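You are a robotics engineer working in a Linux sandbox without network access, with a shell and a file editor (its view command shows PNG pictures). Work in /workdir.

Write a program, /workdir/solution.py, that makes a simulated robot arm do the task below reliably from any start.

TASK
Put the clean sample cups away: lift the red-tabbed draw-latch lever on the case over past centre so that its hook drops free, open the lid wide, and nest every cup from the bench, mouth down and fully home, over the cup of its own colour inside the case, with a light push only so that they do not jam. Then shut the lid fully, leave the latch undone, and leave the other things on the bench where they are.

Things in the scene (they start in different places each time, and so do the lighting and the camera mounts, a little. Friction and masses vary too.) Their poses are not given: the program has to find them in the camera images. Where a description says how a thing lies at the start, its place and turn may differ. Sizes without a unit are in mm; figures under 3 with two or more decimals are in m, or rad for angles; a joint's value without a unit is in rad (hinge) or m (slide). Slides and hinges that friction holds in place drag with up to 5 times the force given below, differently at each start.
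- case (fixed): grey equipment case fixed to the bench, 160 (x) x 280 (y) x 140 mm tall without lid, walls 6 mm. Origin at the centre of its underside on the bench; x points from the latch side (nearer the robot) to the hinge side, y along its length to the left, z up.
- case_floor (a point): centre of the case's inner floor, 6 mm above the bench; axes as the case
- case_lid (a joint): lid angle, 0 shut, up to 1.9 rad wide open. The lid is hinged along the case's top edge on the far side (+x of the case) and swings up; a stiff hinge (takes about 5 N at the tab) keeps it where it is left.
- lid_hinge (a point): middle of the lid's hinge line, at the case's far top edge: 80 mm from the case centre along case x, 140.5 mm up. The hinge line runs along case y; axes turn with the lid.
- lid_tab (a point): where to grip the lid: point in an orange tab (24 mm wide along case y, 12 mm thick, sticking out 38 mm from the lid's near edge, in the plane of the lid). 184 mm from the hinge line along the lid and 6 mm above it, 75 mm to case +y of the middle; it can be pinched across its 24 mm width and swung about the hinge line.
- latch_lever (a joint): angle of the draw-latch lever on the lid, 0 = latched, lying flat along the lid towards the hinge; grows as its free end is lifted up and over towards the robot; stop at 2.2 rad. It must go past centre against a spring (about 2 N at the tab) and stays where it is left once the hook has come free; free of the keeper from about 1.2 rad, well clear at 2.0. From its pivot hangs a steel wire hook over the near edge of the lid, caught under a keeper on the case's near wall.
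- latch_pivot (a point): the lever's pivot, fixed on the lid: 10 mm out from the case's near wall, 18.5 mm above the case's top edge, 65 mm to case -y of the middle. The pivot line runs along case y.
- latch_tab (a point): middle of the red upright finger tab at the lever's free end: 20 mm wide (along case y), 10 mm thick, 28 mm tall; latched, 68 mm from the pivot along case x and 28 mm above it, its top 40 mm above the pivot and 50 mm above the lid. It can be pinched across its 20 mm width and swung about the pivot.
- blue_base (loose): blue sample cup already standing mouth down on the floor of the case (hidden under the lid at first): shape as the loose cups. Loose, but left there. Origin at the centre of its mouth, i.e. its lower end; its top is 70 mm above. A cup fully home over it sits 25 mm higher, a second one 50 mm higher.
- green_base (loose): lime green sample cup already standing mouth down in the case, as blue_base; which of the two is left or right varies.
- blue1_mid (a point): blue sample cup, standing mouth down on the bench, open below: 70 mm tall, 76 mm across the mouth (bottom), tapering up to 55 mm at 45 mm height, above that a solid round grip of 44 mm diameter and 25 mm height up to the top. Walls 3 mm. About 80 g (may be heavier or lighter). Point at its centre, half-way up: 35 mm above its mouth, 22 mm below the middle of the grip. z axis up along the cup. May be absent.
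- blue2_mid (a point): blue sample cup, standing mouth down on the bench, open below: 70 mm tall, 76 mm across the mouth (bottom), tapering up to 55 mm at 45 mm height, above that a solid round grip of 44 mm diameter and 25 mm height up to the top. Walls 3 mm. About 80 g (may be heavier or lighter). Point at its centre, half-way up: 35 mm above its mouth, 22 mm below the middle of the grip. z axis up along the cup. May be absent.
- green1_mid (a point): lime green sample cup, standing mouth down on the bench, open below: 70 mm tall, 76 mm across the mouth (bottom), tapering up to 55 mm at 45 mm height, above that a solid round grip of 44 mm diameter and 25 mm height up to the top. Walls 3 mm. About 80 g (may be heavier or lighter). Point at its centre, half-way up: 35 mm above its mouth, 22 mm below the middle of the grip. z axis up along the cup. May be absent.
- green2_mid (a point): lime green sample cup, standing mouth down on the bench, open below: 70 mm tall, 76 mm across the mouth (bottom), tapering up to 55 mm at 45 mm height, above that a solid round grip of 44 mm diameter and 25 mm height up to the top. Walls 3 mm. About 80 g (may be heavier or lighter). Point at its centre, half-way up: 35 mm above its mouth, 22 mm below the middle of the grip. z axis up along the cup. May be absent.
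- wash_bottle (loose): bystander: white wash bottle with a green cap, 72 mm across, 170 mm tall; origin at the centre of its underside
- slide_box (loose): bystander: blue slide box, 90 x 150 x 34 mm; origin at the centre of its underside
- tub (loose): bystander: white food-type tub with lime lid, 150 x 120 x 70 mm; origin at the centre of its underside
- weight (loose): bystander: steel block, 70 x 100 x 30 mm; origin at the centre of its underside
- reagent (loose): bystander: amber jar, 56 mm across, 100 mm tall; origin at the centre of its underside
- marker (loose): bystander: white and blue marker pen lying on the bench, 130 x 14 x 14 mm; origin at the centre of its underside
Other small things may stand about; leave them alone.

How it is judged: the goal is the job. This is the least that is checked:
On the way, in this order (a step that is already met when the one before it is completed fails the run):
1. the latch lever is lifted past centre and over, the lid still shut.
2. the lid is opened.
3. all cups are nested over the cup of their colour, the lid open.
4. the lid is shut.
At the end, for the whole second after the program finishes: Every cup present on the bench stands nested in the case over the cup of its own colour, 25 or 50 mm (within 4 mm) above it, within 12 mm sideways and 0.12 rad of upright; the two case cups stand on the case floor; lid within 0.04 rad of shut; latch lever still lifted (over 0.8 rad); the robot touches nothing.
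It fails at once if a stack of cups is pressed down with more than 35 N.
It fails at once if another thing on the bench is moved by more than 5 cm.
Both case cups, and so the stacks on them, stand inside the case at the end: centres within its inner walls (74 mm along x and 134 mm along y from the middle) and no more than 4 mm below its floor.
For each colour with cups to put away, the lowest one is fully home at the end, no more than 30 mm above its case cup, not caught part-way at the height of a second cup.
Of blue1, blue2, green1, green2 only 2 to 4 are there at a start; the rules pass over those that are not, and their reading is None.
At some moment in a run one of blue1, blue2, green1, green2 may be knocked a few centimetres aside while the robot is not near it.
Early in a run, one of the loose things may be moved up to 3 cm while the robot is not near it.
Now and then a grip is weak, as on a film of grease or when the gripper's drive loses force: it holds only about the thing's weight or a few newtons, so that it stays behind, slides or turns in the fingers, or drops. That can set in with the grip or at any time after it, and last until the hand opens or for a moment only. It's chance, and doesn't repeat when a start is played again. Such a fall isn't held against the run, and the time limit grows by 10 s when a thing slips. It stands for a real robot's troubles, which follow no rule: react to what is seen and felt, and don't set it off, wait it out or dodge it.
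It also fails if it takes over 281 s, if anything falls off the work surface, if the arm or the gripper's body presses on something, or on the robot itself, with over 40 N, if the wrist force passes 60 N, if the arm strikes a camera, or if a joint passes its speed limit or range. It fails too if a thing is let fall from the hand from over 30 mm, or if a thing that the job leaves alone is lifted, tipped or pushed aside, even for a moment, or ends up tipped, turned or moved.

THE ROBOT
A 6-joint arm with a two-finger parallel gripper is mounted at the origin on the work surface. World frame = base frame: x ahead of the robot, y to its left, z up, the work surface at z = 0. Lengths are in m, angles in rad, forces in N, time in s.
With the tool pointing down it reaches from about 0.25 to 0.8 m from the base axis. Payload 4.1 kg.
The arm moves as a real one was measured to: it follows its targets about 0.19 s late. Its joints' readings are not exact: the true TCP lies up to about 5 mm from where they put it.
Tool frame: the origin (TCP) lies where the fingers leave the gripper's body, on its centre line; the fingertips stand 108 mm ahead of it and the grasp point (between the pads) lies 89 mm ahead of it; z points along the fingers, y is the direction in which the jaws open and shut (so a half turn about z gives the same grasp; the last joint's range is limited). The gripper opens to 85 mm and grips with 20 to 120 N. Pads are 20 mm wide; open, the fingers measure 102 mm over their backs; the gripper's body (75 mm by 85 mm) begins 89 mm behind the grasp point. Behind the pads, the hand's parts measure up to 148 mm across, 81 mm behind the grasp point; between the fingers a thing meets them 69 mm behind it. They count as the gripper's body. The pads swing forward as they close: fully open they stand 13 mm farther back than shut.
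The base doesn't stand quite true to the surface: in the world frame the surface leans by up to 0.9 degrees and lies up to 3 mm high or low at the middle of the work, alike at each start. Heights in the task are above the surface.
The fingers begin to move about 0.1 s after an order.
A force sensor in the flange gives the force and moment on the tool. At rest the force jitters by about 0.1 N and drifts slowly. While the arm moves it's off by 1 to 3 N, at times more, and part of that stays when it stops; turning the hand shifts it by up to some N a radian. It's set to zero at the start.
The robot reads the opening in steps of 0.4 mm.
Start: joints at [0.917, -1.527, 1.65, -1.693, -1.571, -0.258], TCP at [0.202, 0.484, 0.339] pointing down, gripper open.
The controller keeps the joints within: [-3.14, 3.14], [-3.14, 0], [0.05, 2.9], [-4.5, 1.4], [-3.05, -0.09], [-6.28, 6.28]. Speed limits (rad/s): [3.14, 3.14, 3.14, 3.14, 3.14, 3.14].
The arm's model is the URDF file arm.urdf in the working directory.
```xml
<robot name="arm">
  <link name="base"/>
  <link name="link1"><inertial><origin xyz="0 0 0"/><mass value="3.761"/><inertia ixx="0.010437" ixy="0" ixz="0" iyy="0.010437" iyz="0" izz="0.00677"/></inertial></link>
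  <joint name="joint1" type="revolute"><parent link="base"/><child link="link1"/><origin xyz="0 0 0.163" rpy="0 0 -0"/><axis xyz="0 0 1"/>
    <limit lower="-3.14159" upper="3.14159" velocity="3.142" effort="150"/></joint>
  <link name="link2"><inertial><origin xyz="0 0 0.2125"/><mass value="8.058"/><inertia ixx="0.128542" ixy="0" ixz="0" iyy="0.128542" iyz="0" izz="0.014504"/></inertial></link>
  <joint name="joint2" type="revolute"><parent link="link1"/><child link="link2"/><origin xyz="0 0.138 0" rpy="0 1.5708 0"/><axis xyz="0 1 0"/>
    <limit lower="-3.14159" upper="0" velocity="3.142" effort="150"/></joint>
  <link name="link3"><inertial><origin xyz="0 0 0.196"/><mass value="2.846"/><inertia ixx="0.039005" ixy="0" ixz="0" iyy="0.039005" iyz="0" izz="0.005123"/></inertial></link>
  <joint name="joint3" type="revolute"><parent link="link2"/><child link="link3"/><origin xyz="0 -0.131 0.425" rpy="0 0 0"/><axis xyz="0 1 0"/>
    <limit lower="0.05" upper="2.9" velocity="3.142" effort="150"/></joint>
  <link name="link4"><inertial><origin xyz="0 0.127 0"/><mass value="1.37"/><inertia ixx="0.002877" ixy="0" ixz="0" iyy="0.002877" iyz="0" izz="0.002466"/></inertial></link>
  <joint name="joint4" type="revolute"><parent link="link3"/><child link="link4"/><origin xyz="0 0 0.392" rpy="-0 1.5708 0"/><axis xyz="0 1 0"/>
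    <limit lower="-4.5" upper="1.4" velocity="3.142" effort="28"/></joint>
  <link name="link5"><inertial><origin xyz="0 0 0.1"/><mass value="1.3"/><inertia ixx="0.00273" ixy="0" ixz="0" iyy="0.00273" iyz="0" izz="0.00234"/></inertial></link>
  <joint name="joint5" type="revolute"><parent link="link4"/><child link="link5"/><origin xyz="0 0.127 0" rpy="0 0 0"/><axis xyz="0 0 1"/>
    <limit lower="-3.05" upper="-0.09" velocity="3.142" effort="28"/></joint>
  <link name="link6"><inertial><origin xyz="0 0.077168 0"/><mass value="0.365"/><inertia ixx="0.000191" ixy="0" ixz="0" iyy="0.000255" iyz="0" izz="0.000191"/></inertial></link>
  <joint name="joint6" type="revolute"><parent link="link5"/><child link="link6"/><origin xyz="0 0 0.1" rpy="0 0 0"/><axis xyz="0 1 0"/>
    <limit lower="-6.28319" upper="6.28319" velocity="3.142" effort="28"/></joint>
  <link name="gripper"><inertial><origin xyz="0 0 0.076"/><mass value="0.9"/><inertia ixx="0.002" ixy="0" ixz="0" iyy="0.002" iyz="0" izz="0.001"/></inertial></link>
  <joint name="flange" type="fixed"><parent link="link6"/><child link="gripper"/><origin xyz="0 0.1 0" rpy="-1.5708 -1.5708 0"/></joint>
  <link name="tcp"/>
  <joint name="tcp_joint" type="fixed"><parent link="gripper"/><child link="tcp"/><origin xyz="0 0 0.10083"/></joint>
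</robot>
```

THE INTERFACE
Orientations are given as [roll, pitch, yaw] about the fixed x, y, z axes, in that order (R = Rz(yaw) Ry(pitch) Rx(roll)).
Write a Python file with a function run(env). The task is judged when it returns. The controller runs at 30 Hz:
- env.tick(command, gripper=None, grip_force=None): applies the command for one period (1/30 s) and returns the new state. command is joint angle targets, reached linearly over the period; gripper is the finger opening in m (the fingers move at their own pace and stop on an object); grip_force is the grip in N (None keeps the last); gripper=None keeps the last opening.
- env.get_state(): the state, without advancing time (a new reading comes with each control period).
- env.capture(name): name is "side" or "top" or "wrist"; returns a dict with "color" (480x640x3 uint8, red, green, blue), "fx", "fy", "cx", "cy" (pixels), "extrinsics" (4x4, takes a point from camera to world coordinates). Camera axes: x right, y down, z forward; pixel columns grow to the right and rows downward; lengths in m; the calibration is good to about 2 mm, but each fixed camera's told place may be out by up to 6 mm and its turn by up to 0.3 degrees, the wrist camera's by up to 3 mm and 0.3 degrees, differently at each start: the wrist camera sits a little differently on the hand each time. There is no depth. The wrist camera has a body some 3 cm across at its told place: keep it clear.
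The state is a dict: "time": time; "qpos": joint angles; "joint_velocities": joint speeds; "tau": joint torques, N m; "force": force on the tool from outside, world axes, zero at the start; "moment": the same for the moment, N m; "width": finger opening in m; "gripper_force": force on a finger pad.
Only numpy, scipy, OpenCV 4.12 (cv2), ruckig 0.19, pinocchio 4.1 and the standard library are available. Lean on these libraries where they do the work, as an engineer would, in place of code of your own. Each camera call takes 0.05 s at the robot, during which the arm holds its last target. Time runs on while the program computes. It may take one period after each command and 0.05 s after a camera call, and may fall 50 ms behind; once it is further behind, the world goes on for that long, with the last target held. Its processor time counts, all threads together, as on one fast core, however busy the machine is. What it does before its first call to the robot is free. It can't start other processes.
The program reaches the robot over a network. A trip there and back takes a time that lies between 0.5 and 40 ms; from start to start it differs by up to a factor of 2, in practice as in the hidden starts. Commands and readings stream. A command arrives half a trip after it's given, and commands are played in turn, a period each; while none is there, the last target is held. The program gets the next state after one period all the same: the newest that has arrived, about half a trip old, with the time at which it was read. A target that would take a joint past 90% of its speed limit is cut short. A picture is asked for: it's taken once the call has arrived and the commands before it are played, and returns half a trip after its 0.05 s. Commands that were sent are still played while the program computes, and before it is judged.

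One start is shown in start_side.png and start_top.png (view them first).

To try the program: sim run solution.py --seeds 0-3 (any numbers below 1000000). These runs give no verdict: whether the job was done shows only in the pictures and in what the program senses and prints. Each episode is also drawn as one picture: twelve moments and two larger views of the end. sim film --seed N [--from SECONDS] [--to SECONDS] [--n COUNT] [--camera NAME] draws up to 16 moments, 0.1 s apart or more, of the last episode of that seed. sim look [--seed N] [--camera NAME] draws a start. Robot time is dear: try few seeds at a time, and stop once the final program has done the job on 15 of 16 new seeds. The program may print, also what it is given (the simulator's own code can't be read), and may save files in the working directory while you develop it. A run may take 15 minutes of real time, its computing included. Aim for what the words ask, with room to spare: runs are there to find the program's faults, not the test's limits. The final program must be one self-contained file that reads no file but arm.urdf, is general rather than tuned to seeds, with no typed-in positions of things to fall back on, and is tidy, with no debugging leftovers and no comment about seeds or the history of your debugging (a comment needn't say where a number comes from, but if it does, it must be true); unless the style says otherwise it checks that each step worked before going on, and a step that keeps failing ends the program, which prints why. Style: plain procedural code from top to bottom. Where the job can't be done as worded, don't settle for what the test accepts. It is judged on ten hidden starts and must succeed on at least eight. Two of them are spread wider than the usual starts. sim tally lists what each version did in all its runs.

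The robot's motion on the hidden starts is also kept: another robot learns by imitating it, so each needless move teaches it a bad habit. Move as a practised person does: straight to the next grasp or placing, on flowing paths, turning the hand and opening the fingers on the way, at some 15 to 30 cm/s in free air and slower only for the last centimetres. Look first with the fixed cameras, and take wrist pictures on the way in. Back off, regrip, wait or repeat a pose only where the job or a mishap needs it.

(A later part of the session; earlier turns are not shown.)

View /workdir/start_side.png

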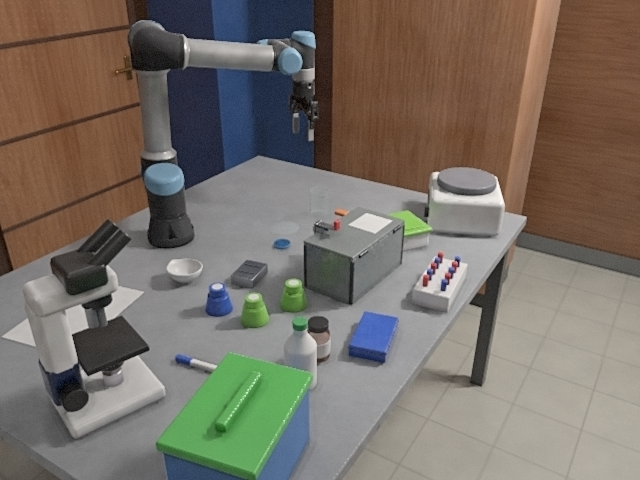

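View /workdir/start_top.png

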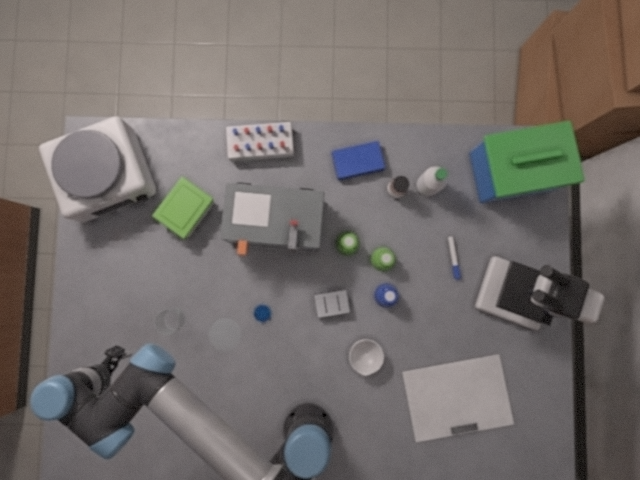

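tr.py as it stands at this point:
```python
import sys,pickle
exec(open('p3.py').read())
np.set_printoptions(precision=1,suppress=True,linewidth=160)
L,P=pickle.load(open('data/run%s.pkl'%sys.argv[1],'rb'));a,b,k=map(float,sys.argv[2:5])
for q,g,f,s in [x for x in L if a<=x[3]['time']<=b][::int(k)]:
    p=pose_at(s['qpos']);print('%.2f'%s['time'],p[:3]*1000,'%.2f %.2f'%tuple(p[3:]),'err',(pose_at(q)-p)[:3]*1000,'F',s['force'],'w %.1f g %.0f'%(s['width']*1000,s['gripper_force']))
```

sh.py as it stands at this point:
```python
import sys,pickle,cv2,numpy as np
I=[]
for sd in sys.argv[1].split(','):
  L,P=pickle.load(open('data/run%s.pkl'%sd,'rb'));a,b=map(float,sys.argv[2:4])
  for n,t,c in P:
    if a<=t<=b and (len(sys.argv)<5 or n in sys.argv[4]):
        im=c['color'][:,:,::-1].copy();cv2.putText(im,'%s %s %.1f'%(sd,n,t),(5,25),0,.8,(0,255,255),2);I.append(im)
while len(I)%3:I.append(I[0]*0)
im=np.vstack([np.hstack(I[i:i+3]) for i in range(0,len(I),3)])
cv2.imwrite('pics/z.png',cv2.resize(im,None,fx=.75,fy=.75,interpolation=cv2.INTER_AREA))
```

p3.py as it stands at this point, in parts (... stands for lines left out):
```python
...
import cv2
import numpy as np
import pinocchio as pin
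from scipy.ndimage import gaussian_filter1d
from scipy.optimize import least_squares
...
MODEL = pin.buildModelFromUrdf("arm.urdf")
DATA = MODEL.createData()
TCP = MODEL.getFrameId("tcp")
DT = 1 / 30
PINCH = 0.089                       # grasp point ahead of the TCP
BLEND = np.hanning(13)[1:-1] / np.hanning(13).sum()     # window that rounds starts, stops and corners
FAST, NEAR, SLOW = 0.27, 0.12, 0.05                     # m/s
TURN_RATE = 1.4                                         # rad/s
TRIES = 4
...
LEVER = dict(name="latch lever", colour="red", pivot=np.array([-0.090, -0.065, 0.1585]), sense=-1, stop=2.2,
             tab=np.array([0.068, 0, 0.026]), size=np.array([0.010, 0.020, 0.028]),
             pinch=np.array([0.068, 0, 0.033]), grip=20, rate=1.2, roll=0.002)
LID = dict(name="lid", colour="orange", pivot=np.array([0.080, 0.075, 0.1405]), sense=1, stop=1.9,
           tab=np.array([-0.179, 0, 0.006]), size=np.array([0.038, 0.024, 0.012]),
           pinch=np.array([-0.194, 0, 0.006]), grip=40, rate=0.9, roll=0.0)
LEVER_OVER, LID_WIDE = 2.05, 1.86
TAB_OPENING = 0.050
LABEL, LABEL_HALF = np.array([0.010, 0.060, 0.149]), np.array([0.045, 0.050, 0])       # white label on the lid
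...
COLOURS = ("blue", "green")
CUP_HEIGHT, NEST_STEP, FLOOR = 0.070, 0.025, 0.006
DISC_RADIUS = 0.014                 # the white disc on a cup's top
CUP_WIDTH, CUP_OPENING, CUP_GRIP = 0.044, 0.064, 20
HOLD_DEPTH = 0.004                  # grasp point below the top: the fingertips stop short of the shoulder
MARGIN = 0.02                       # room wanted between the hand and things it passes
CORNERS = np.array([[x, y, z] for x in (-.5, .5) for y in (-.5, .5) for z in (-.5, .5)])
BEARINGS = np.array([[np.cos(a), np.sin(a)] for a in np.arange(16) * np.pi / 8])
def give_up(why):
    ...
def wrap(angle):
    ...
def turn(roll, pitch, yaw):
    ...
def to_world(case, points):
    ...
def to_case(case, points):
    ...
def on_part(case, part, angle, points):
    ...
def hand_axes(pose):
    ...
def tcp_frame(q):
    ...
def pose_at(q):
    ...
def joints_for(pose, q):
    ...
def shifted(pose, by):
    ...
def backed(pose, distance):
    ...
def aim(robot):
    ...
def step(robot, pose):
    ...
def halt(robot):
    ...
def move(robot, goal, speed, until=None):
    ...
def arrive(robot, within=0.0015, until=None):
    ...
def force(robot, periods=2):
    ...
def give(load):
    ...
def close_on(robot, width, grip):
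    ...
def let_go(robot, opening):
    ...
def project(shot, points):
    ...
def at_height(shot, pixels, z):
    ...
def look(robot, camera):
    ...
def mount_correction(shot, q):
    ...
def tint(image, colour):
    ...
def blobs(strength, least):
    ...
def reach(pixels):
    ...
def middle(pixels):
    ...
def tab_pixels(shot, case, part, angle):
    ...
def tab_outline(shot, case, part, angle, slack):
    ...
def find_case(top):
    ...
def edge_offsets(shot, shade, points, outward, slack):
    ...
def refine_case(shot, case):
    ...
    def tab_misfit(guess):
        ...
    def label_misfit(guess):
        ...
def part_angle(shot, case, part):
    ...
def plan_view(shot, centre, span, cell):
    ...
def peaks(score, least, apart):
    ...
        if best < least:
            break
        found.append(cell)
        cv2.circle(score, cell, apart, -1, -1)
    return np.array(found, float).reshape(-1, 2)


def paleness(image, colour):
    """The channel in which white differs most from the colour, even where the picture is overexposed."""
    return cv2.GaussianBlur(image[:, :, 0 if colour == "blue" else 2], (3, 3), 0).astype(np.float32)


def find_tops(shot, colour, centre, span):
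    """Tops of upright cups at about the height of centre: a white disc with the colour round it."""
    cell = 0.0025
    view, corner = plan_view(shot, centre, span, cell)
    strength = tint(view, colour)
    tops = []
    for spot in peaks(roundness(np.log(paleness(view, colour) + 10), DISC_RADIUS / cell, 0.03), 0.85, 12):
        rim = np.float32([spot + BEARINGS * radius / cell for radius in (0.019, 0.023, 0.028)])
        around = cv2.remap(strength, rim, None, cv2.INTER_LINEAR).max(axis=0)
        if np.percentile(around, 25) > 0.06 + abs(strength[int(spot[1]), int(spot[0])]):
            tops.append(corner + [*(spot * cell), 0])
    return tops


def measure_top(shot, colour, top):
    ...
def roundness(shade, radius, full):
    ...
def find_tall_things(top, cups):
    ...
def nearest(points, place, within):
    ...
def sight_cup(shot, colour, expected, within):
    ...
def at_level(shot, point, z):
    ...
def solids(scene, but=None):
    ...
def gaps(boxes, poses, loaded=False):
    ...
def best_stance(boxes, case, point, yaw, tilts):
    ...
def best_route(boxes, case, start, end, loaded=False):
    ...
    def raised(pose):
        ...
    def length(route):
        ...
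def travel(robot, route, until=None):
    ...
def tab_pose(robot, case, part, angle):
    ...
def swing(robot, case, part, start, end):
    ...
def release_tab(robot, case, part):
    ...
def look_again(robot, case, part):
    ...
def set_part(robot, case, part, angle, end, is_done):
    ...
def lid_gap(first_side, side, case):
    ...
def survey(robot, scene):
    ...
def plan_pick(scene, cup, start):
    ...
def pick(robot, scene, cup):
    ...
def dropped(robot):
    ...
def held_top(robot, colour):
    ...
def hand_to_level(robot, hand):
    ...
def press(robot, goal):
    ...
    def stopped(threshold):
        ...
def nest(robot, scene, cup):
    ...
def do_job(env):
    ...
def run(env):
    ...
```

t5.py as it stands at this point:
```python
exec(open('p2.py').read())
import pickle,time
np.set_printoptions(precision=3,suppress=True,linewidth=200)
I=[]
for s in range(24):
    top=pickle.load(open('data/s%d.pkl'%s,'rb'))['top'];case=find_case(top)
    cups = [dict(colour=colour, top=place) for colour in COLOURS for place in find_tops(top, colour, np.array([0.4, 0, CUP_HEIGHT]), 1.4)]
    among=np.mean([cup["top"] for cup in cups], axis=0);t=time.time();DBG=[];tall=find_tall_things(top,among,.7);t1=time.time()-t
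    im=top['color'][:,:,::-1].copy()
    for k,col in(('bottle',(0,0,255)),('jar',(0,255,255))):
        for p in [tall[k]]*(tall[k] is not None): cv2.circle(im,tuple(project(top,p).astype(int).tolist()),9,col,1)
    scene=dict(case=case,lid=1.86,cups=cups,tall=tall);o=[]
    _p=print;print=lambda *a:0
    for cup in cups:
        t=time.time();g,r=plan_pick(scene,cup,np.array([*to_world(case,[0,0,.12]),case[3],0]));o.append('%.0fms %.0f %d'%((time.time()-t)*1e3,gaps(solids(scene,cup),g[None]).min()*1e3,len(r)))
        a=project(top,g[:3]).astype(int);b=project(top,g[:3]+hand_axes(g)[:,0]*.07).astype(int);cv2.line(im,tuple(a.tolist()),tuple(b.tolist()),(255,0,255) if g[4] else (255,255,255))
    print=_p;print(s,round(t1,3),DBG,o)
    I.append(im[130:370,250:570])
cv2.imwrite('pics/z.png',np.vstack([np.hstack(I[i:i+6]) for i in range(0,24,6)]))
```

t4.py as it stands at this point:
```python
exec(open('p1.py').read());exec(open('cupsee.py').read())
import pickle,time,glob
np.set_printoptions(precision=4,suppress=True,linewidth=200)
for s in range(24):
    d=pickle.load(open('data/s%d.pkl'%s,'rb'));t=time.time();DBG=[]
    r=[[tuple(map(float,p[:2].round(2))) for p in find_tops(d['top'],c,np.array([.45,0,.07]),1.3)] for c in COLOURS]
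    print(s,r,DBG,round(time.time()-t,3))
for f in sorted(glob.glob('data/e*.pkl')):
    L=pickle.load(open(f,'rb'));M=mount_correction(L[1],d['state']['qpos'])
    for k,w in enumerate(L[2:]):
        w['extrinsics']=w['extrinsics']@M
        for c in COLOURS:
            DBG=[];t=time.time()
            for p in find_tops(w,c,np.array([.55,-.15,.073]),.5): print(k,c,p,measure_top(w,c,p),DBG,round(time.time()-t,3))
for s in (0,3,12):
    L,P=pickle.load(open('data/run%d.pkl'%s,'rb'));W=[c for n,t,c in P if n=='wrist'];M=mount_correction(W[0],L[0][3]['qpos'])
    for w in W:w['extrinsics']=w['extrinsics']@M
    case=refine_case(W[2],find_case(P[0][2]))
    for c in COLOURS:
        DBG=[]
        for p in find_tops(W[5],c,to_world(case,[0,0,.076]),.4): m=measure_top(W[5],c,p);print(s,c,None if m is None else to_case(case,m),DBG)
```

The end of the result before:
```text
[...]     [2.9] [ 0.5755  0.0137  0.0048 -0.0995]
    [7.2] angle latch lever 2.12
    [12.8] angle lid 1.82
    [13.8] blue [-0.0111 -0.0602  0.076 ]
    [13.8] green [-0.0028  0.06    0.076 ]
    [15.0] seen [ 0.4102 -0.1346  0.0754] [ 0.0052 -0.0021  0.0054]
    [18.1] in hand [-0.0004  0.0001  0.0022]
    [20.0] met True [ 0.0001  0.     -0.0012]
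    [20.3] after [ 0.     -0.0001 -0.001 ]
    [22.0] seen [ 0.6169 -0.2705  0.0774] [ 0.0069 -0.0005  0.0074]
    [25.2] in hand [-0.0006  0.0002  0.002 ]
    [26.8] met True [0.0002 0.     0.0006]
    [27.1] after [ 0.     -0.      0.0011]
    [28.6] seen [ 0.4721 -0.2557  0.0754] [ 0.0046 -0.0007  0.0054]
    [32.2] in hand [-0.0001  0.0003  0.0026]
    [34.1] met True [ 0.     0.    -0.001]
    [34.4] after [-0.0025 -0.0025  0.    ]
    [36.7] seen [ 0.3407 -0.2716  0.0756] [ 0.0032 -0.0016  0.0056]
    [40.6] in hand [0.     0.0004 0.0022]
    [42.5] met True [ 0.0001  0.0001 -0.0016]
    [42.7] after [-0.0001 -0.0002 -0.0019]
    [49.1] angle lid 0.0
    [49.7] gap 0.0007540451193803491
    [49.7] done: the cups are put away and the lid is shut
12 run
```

```bash
cd /workdir; python3 tr.py 29 16 19.5 3 | cut -c1-200;echo; python3 tr.py 26 15.5 21 5; python3 - <<'E'
import pickle,cv2,numpy as np
I=[]
for sd,a,b in((29,18,30),(26,17,21.0),(10,32,35),(33,34,34.42),(32,26,27),(31,35.3,36)):
  L,P=pickle.load(open('data/run%s.pkl'%sd,'rb'))
  for n,t,c in P:
    if a<=t<=b and not(n=='top' and sd!=29):
        im=c['color'][:,:,::-1].copy();cv2.putText(im,'%s %s %.1f'%(sd,n,t),(5,25),0,.8,(0,255,255),2);I.append(im)
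while len(I)%3:I.append(I[0]*0)
im=np.vstack([np.hstack(I[i:i+3]) for i in range(0,len(I),3)])
cv2.imwrite('pics/z.png',cv2.resize(im,None,fx=.75,fy=.75,interpolation=cv2.INTER_AREA))
E
```

View /workdir/pics/z.png

```text
16.02 [ 649.3 -195.4   76.7] -0.09 -0.00 err [ 0.  -0.  -3.6] F [ 0.1 -4.4 -0.3] w 64.0 g 0
16.12 [ 649.3 -195.4   74.5] -0.09 -0.00 err [ 0.1 -0.  -1.4] F [ 0.5 -4.8 -0.2] w 64.0 g 0
16.23 [ 649.3 -195.4   73.6] -0.09 -0.00 err [ 0.  -0.  -0.5] F [ 0.3 -4.1  0.2] w 52.0 g 0
16.32 [ 649.5 -195.6   73.6] -0.09 0.00 err [-0.2  0.2 -0.5] F [-0.  -4.4  3.8] w 42.1 g 22
16.43 [ 649.5 -195.6   73.6] -0.09 0.00 err [-0.2  0.2 -0.4] F [-0.2 -4.2  4.5] w 42.1 g 22
16.52 [ 649.5 -195.6   73.6] -0.09 0.00 err [-0.2  0.2  2.1] F [ 0.2 -4.1  3.7] w 42.1 g 22
16.62 [ 649.3 -195.4   74.4] -0.09 -0.00 err [ 0.1 -0.  11.3] F [ 0.5 -4.7 -0.7] w 42.1 g 21
16.73 [ 649.2 -195.3   79.3] -0.09 -0.00 err [-0.1  0.3 21.6] F [ 0.3 -4.5 -2. ] w 42.1 g 21
16.82 [ 649.2 -195.1   89.6] -0.09 -0.00 err [-3.4  5.7 24.8] F [ 0.2 -4.4 -1.9] w 42.1 g 21
16.93 [ 647.7 -192.7  102.3] -0.09 -0.00 err [-10.9  18.4  24.2] F [ 1.1 -5.5  0. ] w 42.1 g 21
17.02 [ 642.7 -184.2  114.9] -0.10 -0.00 err [-18.   30.2  24.5] F [ 1.9 -4.9 -0.8] w 42.1 g 21
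17.12 [ 634.1 -169.3  127.7] -0.12 -0.00 err [-21.6  36.   24.8] F [ 0.2 -5.5 -1. ] w 42.1 g 21
17.23 [ 623.3 -150.8  140.8] -0.14 -0.00 err [-23.2  38.3  24.8] F [ 1.6 -4.9 -0.4] w 42.1 g 21
17.32 [ 611.6 -130.9  154. ] -0.17 -0.00 err [-23.8  39.   24.8] F [ 1.2 -4.3 -1.4] w 42.1 g 21
17.43 [ 599.6 -110.4  167.1] -0.20 -0.00 err [-24.1  39.3  24.8] F [ 0.1 -5.4 -1.1] w 42.1 g 21
17.52 [587.4 -89.8 180.2] -0.22 -0.00 err [-24.2  39.4  24.8] F [ 0.3 -5.9  0.4] w 42.1 g 21
17.62 [575.1 -69.  193.3] -0.25 -0.00 err [-24.2  39.4  24.8] F [-0.5 -6.  -1. ] w 42.1 g 21
17.73 [562.8 -48.3 206.4] -0.28 -0.00 err [-23.2  39.7  24. ] F [-0.6 -4.2 -0.8] w 42.1 g 21
17.82 [551.1 -27.4 219.1] -0.31 0.00 err [-17.3  41.9  18.9] F [-0.2 -5.2 -0.7] w 42.1 g 21
17.93 [542.   -5.6 229.6] -0.33 0.00 err [-7.5 45.6 10.4] F [-0.9 -5.9 -0.8] w 42.1 g 21
18.02 [537.7  18.  235.8] -0.36 0.00 err [-0.2 48.5  4.2] F [-0.4 -5.1  0.2] w 42.1 g 21
18.12 [537.5  42.9 238.5] -0.39 0.00 err [ 3.1 49.9  1.5] F [-1.  -5.9 -0.5] w 42.1 g 21
18.23 [539.3  68.7 239.4] -0.41 0.00 err [ 4.4 50.5  0.6] F [-1.2 -6.5 -2. ] w 42.1 g 21
18.32 [541.9  94.8 239.8] -0.44 -0.00 err [ 4.8 50.8  0.2] F [-0.9 -5.  -1.4] w 42.1 g 21
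18.43 [544.8 121.1 240. ] -0.47 -0.00 err [ 5.  50.9  0. ] F [-0.8 -5.7  0.1] w 42.1 g 21
18.52 [547.8 147.4 240.1] -0.49 -0.00 err [ 5.1 51.  -0.1] F [ 0.  -5.8 -1.2] w 42.1 g 21
18.62 [550.8 173.7 240.1] -0.52 -0.00 err [ 5.1 50.9 -0.2] F [-0.2 -5.3  0.3] w 42.1 g 21
18.73 [553.9 200.  240.1] -0.55 -0.00 err [ 4.6 47.1 -4.1] F [-1.6 -6.  -1.1] w 42.1 g 21
18.82 [556.8 224.6 238.4] -0.57 0.00 err [  3.   33.5 -16. ] F [-1.2 -5.8 -0.1] w 42.1 g 21
18.99 [559.3 250.7 224. ] -0.60 -0.00 err [  0.7   9.2 -15.2] F [-1.7 -4.9 -1. ] w 42.1 g 21
19.09 [559.7 256.4 215.8] -0.61 -0.00 err [  0.3   3.5 -10.9] F [-1.3 -4.9  0.2] w 42.1 g 21
19.19 [559.8 258.6 209.6] -0.61 -0.00 err [ 0.2  1.3 -4.8] F [-1.6 -5.  -0.5] w 42.1 g 21
19.29 [559.9 259.4 206.6] -0.61 -0.00 err [ 0.1  0.5 -1.8] F [-1.2 -6.  -0.5] w 42.1 g 21
19.39 [559.9 259.7 205.4] -0.61 -0.00 err [ 0.1  0.2 -0.6] F [-1.  -5.7 -0.1] w 42.1 g 21
19.49 [560.  259.8 205. ] -0.61 -0.00 err [ 0.   0.1 -0.2] F [-1.  -6.   0.2] w 42.1 g 21

15.53 [ 467.8 -108.7   81.6] 0.09 -0.00 err [ 0.1 -0.  -9. ] F [0.1 0.  0.5] w 64.0 g 0
15.69 [ 467.9 -108.7   74.5] 0.09 -0.00 err [ 0.  -0.  -2.7] F [-0.2 -0.   0.3] w 64.0 g 0
15.86 [ 467.9 -108.7   72.4] 0.09 -0.00 err [ 0.  -0.  -0.5] F [-0.1 -0.1 -0.5] w 52.0 g 0
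16.02 [ 468.1 -109.    72.3] 0.09 0.00 err [-0.2  0.3 -0.5] F [-1.3 -0.3  5.4] w 42.1 g 22
16.19 [ 468.1 -109.    72.4] 0.09 0.00 err [-0.2  0.2  4.5] F [-0.5 -0.8  1.6] w 42.1 g 21
16.36 [ 467.7 -108.7   78.1] 0.09 -0.00 err [ 0.5  0.2 21.6] F [ 0.8  0.3 -2.1] w 42.1 g 21
16.52 [ 468.9 -107.9   97.2] 0.09 -0.00 err [ 8.2  8.2 29.1] F [-1.6 -0.2 -2.1] w 42.1 g 21
16.69 [477.7 -99.6 123. ] 0.14 -0.00 err [19.3 19.8 36. ] F [-1.4 -0.1 -0.7] w 42.8 g 15
16.86 [495.3 -82.7 154.3] 0.22 -0.00 err [22.5 23.5 38.5] F [-1.  -1.  -1.7] w 42.8 g 15
17.02 [515.6 -62.9 187.5] 0.32 -0.00 err [22.2 25.2 37.6] F [ 0.2 -0.4  0.3] w 42.8 g 15
17.19 [534.6 -40.3 218.5] 0.43 0.00 err [12.  37.5 21.1] F [ 1.  -1.1 -0.3] w 42.8 g 15
17.36 [544.5  -6.7 234.9] 0.54 0.00 err [ 2.2 48.9  5.1] F [ 1.2 -1.2 -1.1] w 42.8 g 15
17.52 [546.9  35.8 238.9] 0.67 -0.00 err [-0.3 49.8 -0.7] F [-0.  -0.3 -1. ] w 42.8 g 15
17.69 [547.3  76.9 236.4] 0.79 0.00 err [ -0.8  28.1 -19. ] F [ 0.3  0.3 -1.1] w 42.8 g 15
17.93 [546.6 102.1 216.1] 0.86 -0.00 err [ -0.1   3.5 -13.3] F [-0.2  1.3 -2. ] w 42.8 g 15
18.09 [546.6 105.  203.8] 0.87 -0.00 err [  0.1   0.7 -21.1] F [ 0.6  0.4 -0.3] w 42.8 g 15
18.26 [547.  105.6 184.7] 0.87 0.00 err [ -0.    0.2 -26. ] F [-1.4  0.4 -0.6] w 42.8 g 16
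18.43 [547.  105.8 162.7] 0.87 -0.00 err [ -0.1   0.1 -19.9] F [ 0.1 -0.  -1.3] w 42.8 g 16
18.59 [547.  105.9 145.6] 0.87 -0.00 err [ -0.1   0.  -16.6] F [ 0.   0.3 -1.5] w 42.8 g 16
18.76 [546.9 105.9 131.5] 0.87 -0.00 err [  0.    0.  -11.5] F [-0.5  0.3 -1.1] w 42.8 g 16
18.93 [546.9 105.9 121.7] 0.87 -0.00 err [ 0.  -0.  -8.4] F [-0.5  0.3 -1. ] w 42.8 g 16
19.09 [547.  105.9 114.6] 0.87 -0.00 err [ 0.   0.  -5.8] F [ 0.1  0.3 -1.3] w 42.8 g 16
19.26 [546.9 105.9 109.8] 0.87 -0.00 err [ 0.1 -0.  -2.9] F [-0.3  0.1 -0.9] w 42.8 g 16
19.43 [546.9 105.9 107.3] 0.87 -0.00 err [ 0.1 -0.  -2. ] F [-0.2  0.3 -1.3] w 42.8 g 16
19.59 [546.9 105.9 105.5] 0.87 -0.00 err [ 0.1  0.  -1.9] F [-0.   0.2 -0.7] w 42.8 g 16
19.76 [546.9 105.9 103.8] 0.87 -0.00 err [ 0.  -0.  -1.9] F [ 0.1 -0.3 -0.6] w 42.8 g 16
19.93 [547.  105.9 102.3] 0.87 0.00 err [-0.1 -0.  -2. ] F [0.1 0.2 1.8] w 42.8 g 16
20.09 [547.1 105.9 100.7] 0.87 0.00 err [-0.1 -0.  -2.1] F [0.4 0.3 1.9] w 42.8 g 17
20.26 [547.1 105.9  99. ] 0.87 0.00 err [-0.1 -0.  -2.1] F [0.5 0.2 2.2] w 42.8 g 17
20.43 [547.1 105.9  97.4] 0.87 0.00 err [-0.1 -0.  -2.1] F [-0.3  0.4  1.9] w 42.8 g 18
20.59 [547.1 105.9  95.7] 0.87 0.00 err [-0.1 -0.  -2.1] F [0.  0.6 1.3] w 42.8 g 16
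20.76 [547.1 105.9  94.3] 0.87 0.00 err [-0.   0.   0.7] F [0.1 0.2 2.6] w 42.8 g 16
```

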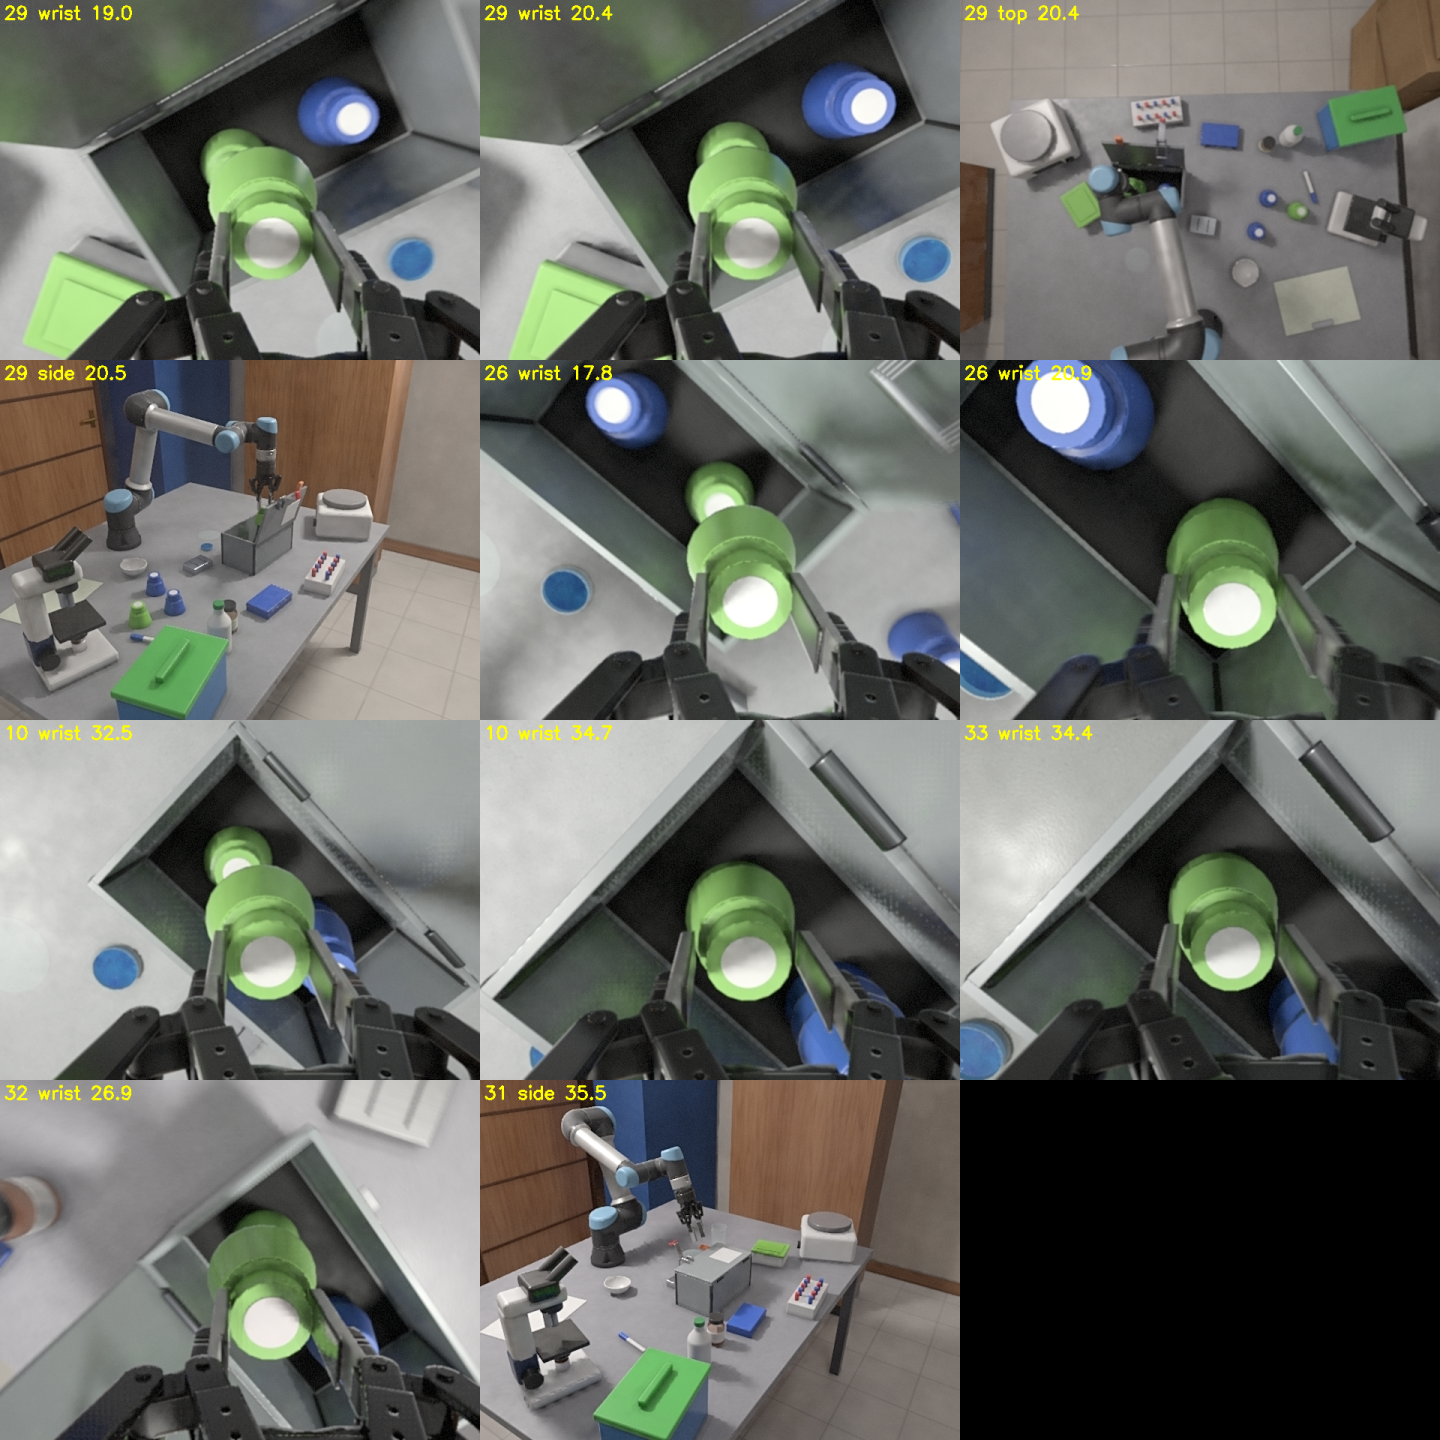

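```bash
cd /workdir; python3 - <<'E'
s=open('p3.py').read()
a=s.index('def paleness');b=s.index('def find_tops')
s=s[:a]+'''def paleness(image, colour):
    """About 0 on white and grey, in light or shade, and well below 0 on the colour."""
    r, g, b = cv2.split(cv2.GaussianBlur(image, (3, 3), 0).astype(np.float32))
    return r - b if colour == "blue" else b - g


'''+s[b:]
s=s.replace("roundness(np.log(paleness(view, colour) + 10), DISC_RADIUS / cell, 0.03)","roundness(paleness(view, colour), DISC_RADIUS / cell, 2)")
open('p4.py','w').write(s)
E
cat > t8.py <<'E'
import pickle,time,glob,re,sys
import numpy as np
np.set_printoptions(precision=1,suppress=True,linewidth=200)
res={}
for f in sys.argv[1:]:
  G={};exec(open(f).read(),G);globals().update(G);R=[];sc=[]
  pk=G['peaks']
  def peaks2(s,l,a): r=pk(s,l,a);G['last']=s;return r
  G['peaks']=peaks2
  print(f,[sum(len(find_tops(pickle.load(open('data/s%d.pkl'%s,'rb'))['top'],c,np.array([.45,0,.07]),1.3)) for c in COLOURS) for s in range(24)])
  for sd in [3,10]+list(range(24,34)):
    L,P=pickle.load(open('data/run%d.pkl'%sd,'rb'));W=[c for n,t,c in P if n=='wrist'];M=mount_correction(W[0],L[0][3]['qpos'])
    for w in W:w['extrinsics']=w['extrinsics']@M
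    case=refine_case(W[1],find_case(P[0][2]));cam=np.linalg.inv(tcp_frame(L[0][3]['qpos']))@W[0]['extrinsics']
    for c in COLOURS:
        t=sight_cup(W[4],c,to_world(case,[0,0,.076]),.11);R.append(('base',c,t[2]-case[2]-.076,G['last'].max()))
    for k,w in enumerate(W[5:-1]):
        h=w['extrinsics']@np.linalg.inv(cam);p=h[:3,3]+h[:3,2]*PINCH
        e=np.array([*p[:2],case[2]+.07]) if k%3==0 else p+[0,0,.002];got=0
        for c in COLOURS:
            t=sight_cup(w,c,e,.05 if k%3==0 else .02)
            if t is not None: got+=1;R.append((('pick','hand','rel')[k%3],c,t[2]-e[2],G['last'].max()))
        if got!=1: print('got',got,sd,k)
  for a in ('base','pick','hand','rel'):
    for c in COLOURS:
        v=np.array([r[2] for r in R if r[:2]==(a,c)])*1e3;print(a,c,'mean %.1f sd %.1f'%(v.mean(),v.std()),'unclear',int((v==0).sum()),'minscore %.2f'%min(r[3] for r in R if r[:2]==(a,c)))
E
OMP_NUM_THREADS=1 python3 t8.py p3.py p4.py; cat > weak.py <<'E'
import pickle,sys,numpy as np
for sd in sys.argv[1:]:
    L,P=pickle.load(open('data/run%s.pkl'%sd,'rb'));o=[];cur=[]
    for q,g,f,s in L+[(0,1,0,0)]:
        if g==0: cur.append((s['gripper_force'],s['width']))
        elif cur: a=np.array(cur[10:]+cur[-1:]);o.append('%d-%d'%(a[:,0].min(),a[:,0].max()));cur=[]
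    print(sd,*o)
E
python3 weak.py 3 10 24 25 26 27 28 29 30 31 32 33
```

```text
p3.py [3, 2, 3, 3, 4, 2, 3, 4, 2, 3, 4, 2, 3, 4, 4, 4, 4, 4, 4, 2, 3, 4, 3, 4]
base blue mean 5.1 sd 4.5 unclear 4 minscore 0.99
base green mean 1.9 sd 4.2 unclear 3 minscore 0.99
pick blue mean 2.4 sd 2.0 unclear 4 minscore 0.96
pick green mean 0.7 sd 2.1 unclear 1 minscore 0.97
hand blue mean 1.6 sd 1.4 unclear 0 minscore 0.97
hand green mean -0.0 sd 1.5 unclear 0 minscore 0.87
rel blue mean 2.2 sd 1.4 unclear 0 minscore 0.98
rel green mean 1.0 sd 1.8 unclear 2 minscore 0.98
p4.py [3, 2, 3, 3, 4, 2, 3, 4, 2, 3, 4, 2, 3, 4, 4, 4, 4, 4, 4, 2, 3, 4, 3, 4]
base blue mean 11.3 sd 8.0 unclear 1 minscore 0.99
base green mean 7.5 sd 5.6 unclear 0 minscore 0.99
pick blue mean 5.7 sd 3.0 unclear 1 minscore 0.94
pick green mean 3.9 sd 2.4 unclear 0 minscore 0.95
hand blue mean 2.7 sd 1.5 unclear 0 minscore 0.99
hand green mean 1.7 sd 1.5 unclear 0 minscore 0.97
rel blue mean 3.2 sd 1.4 unclear 0 minscore 0.99
rel green mean 2.9 sd 1.8 unclear 0 minscore 0.98
3 22-24 39-41 20-21 21-22 4-27 41-44
10 23-24 39-40 21-21 21-21 21-21 21-21 41-43
24 23-25 39-41 21-21 21-21 42-44
25 23-25 39-41 21-21 21-22 21-22 21-22 43-45
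26 23-25 39-41 14-21 21-22 4-23 43-45
27 23-25 39-41 21-22 21-22 21-21 42-46
28 22-24 40-42 21-22 21-22 21-22 21-22 42-45
29 23-25 39-41 21-21
30 23-25 39-41 21-21 21-22 21-22 42-45
31 23-24 39-41 21-21 21-21 42-46
32 23-25 39-41 21-22 21-21 21-22 21-22 42-45
33 23-25 39-41 20-21 21-22 21-21 20-21 42-47
```

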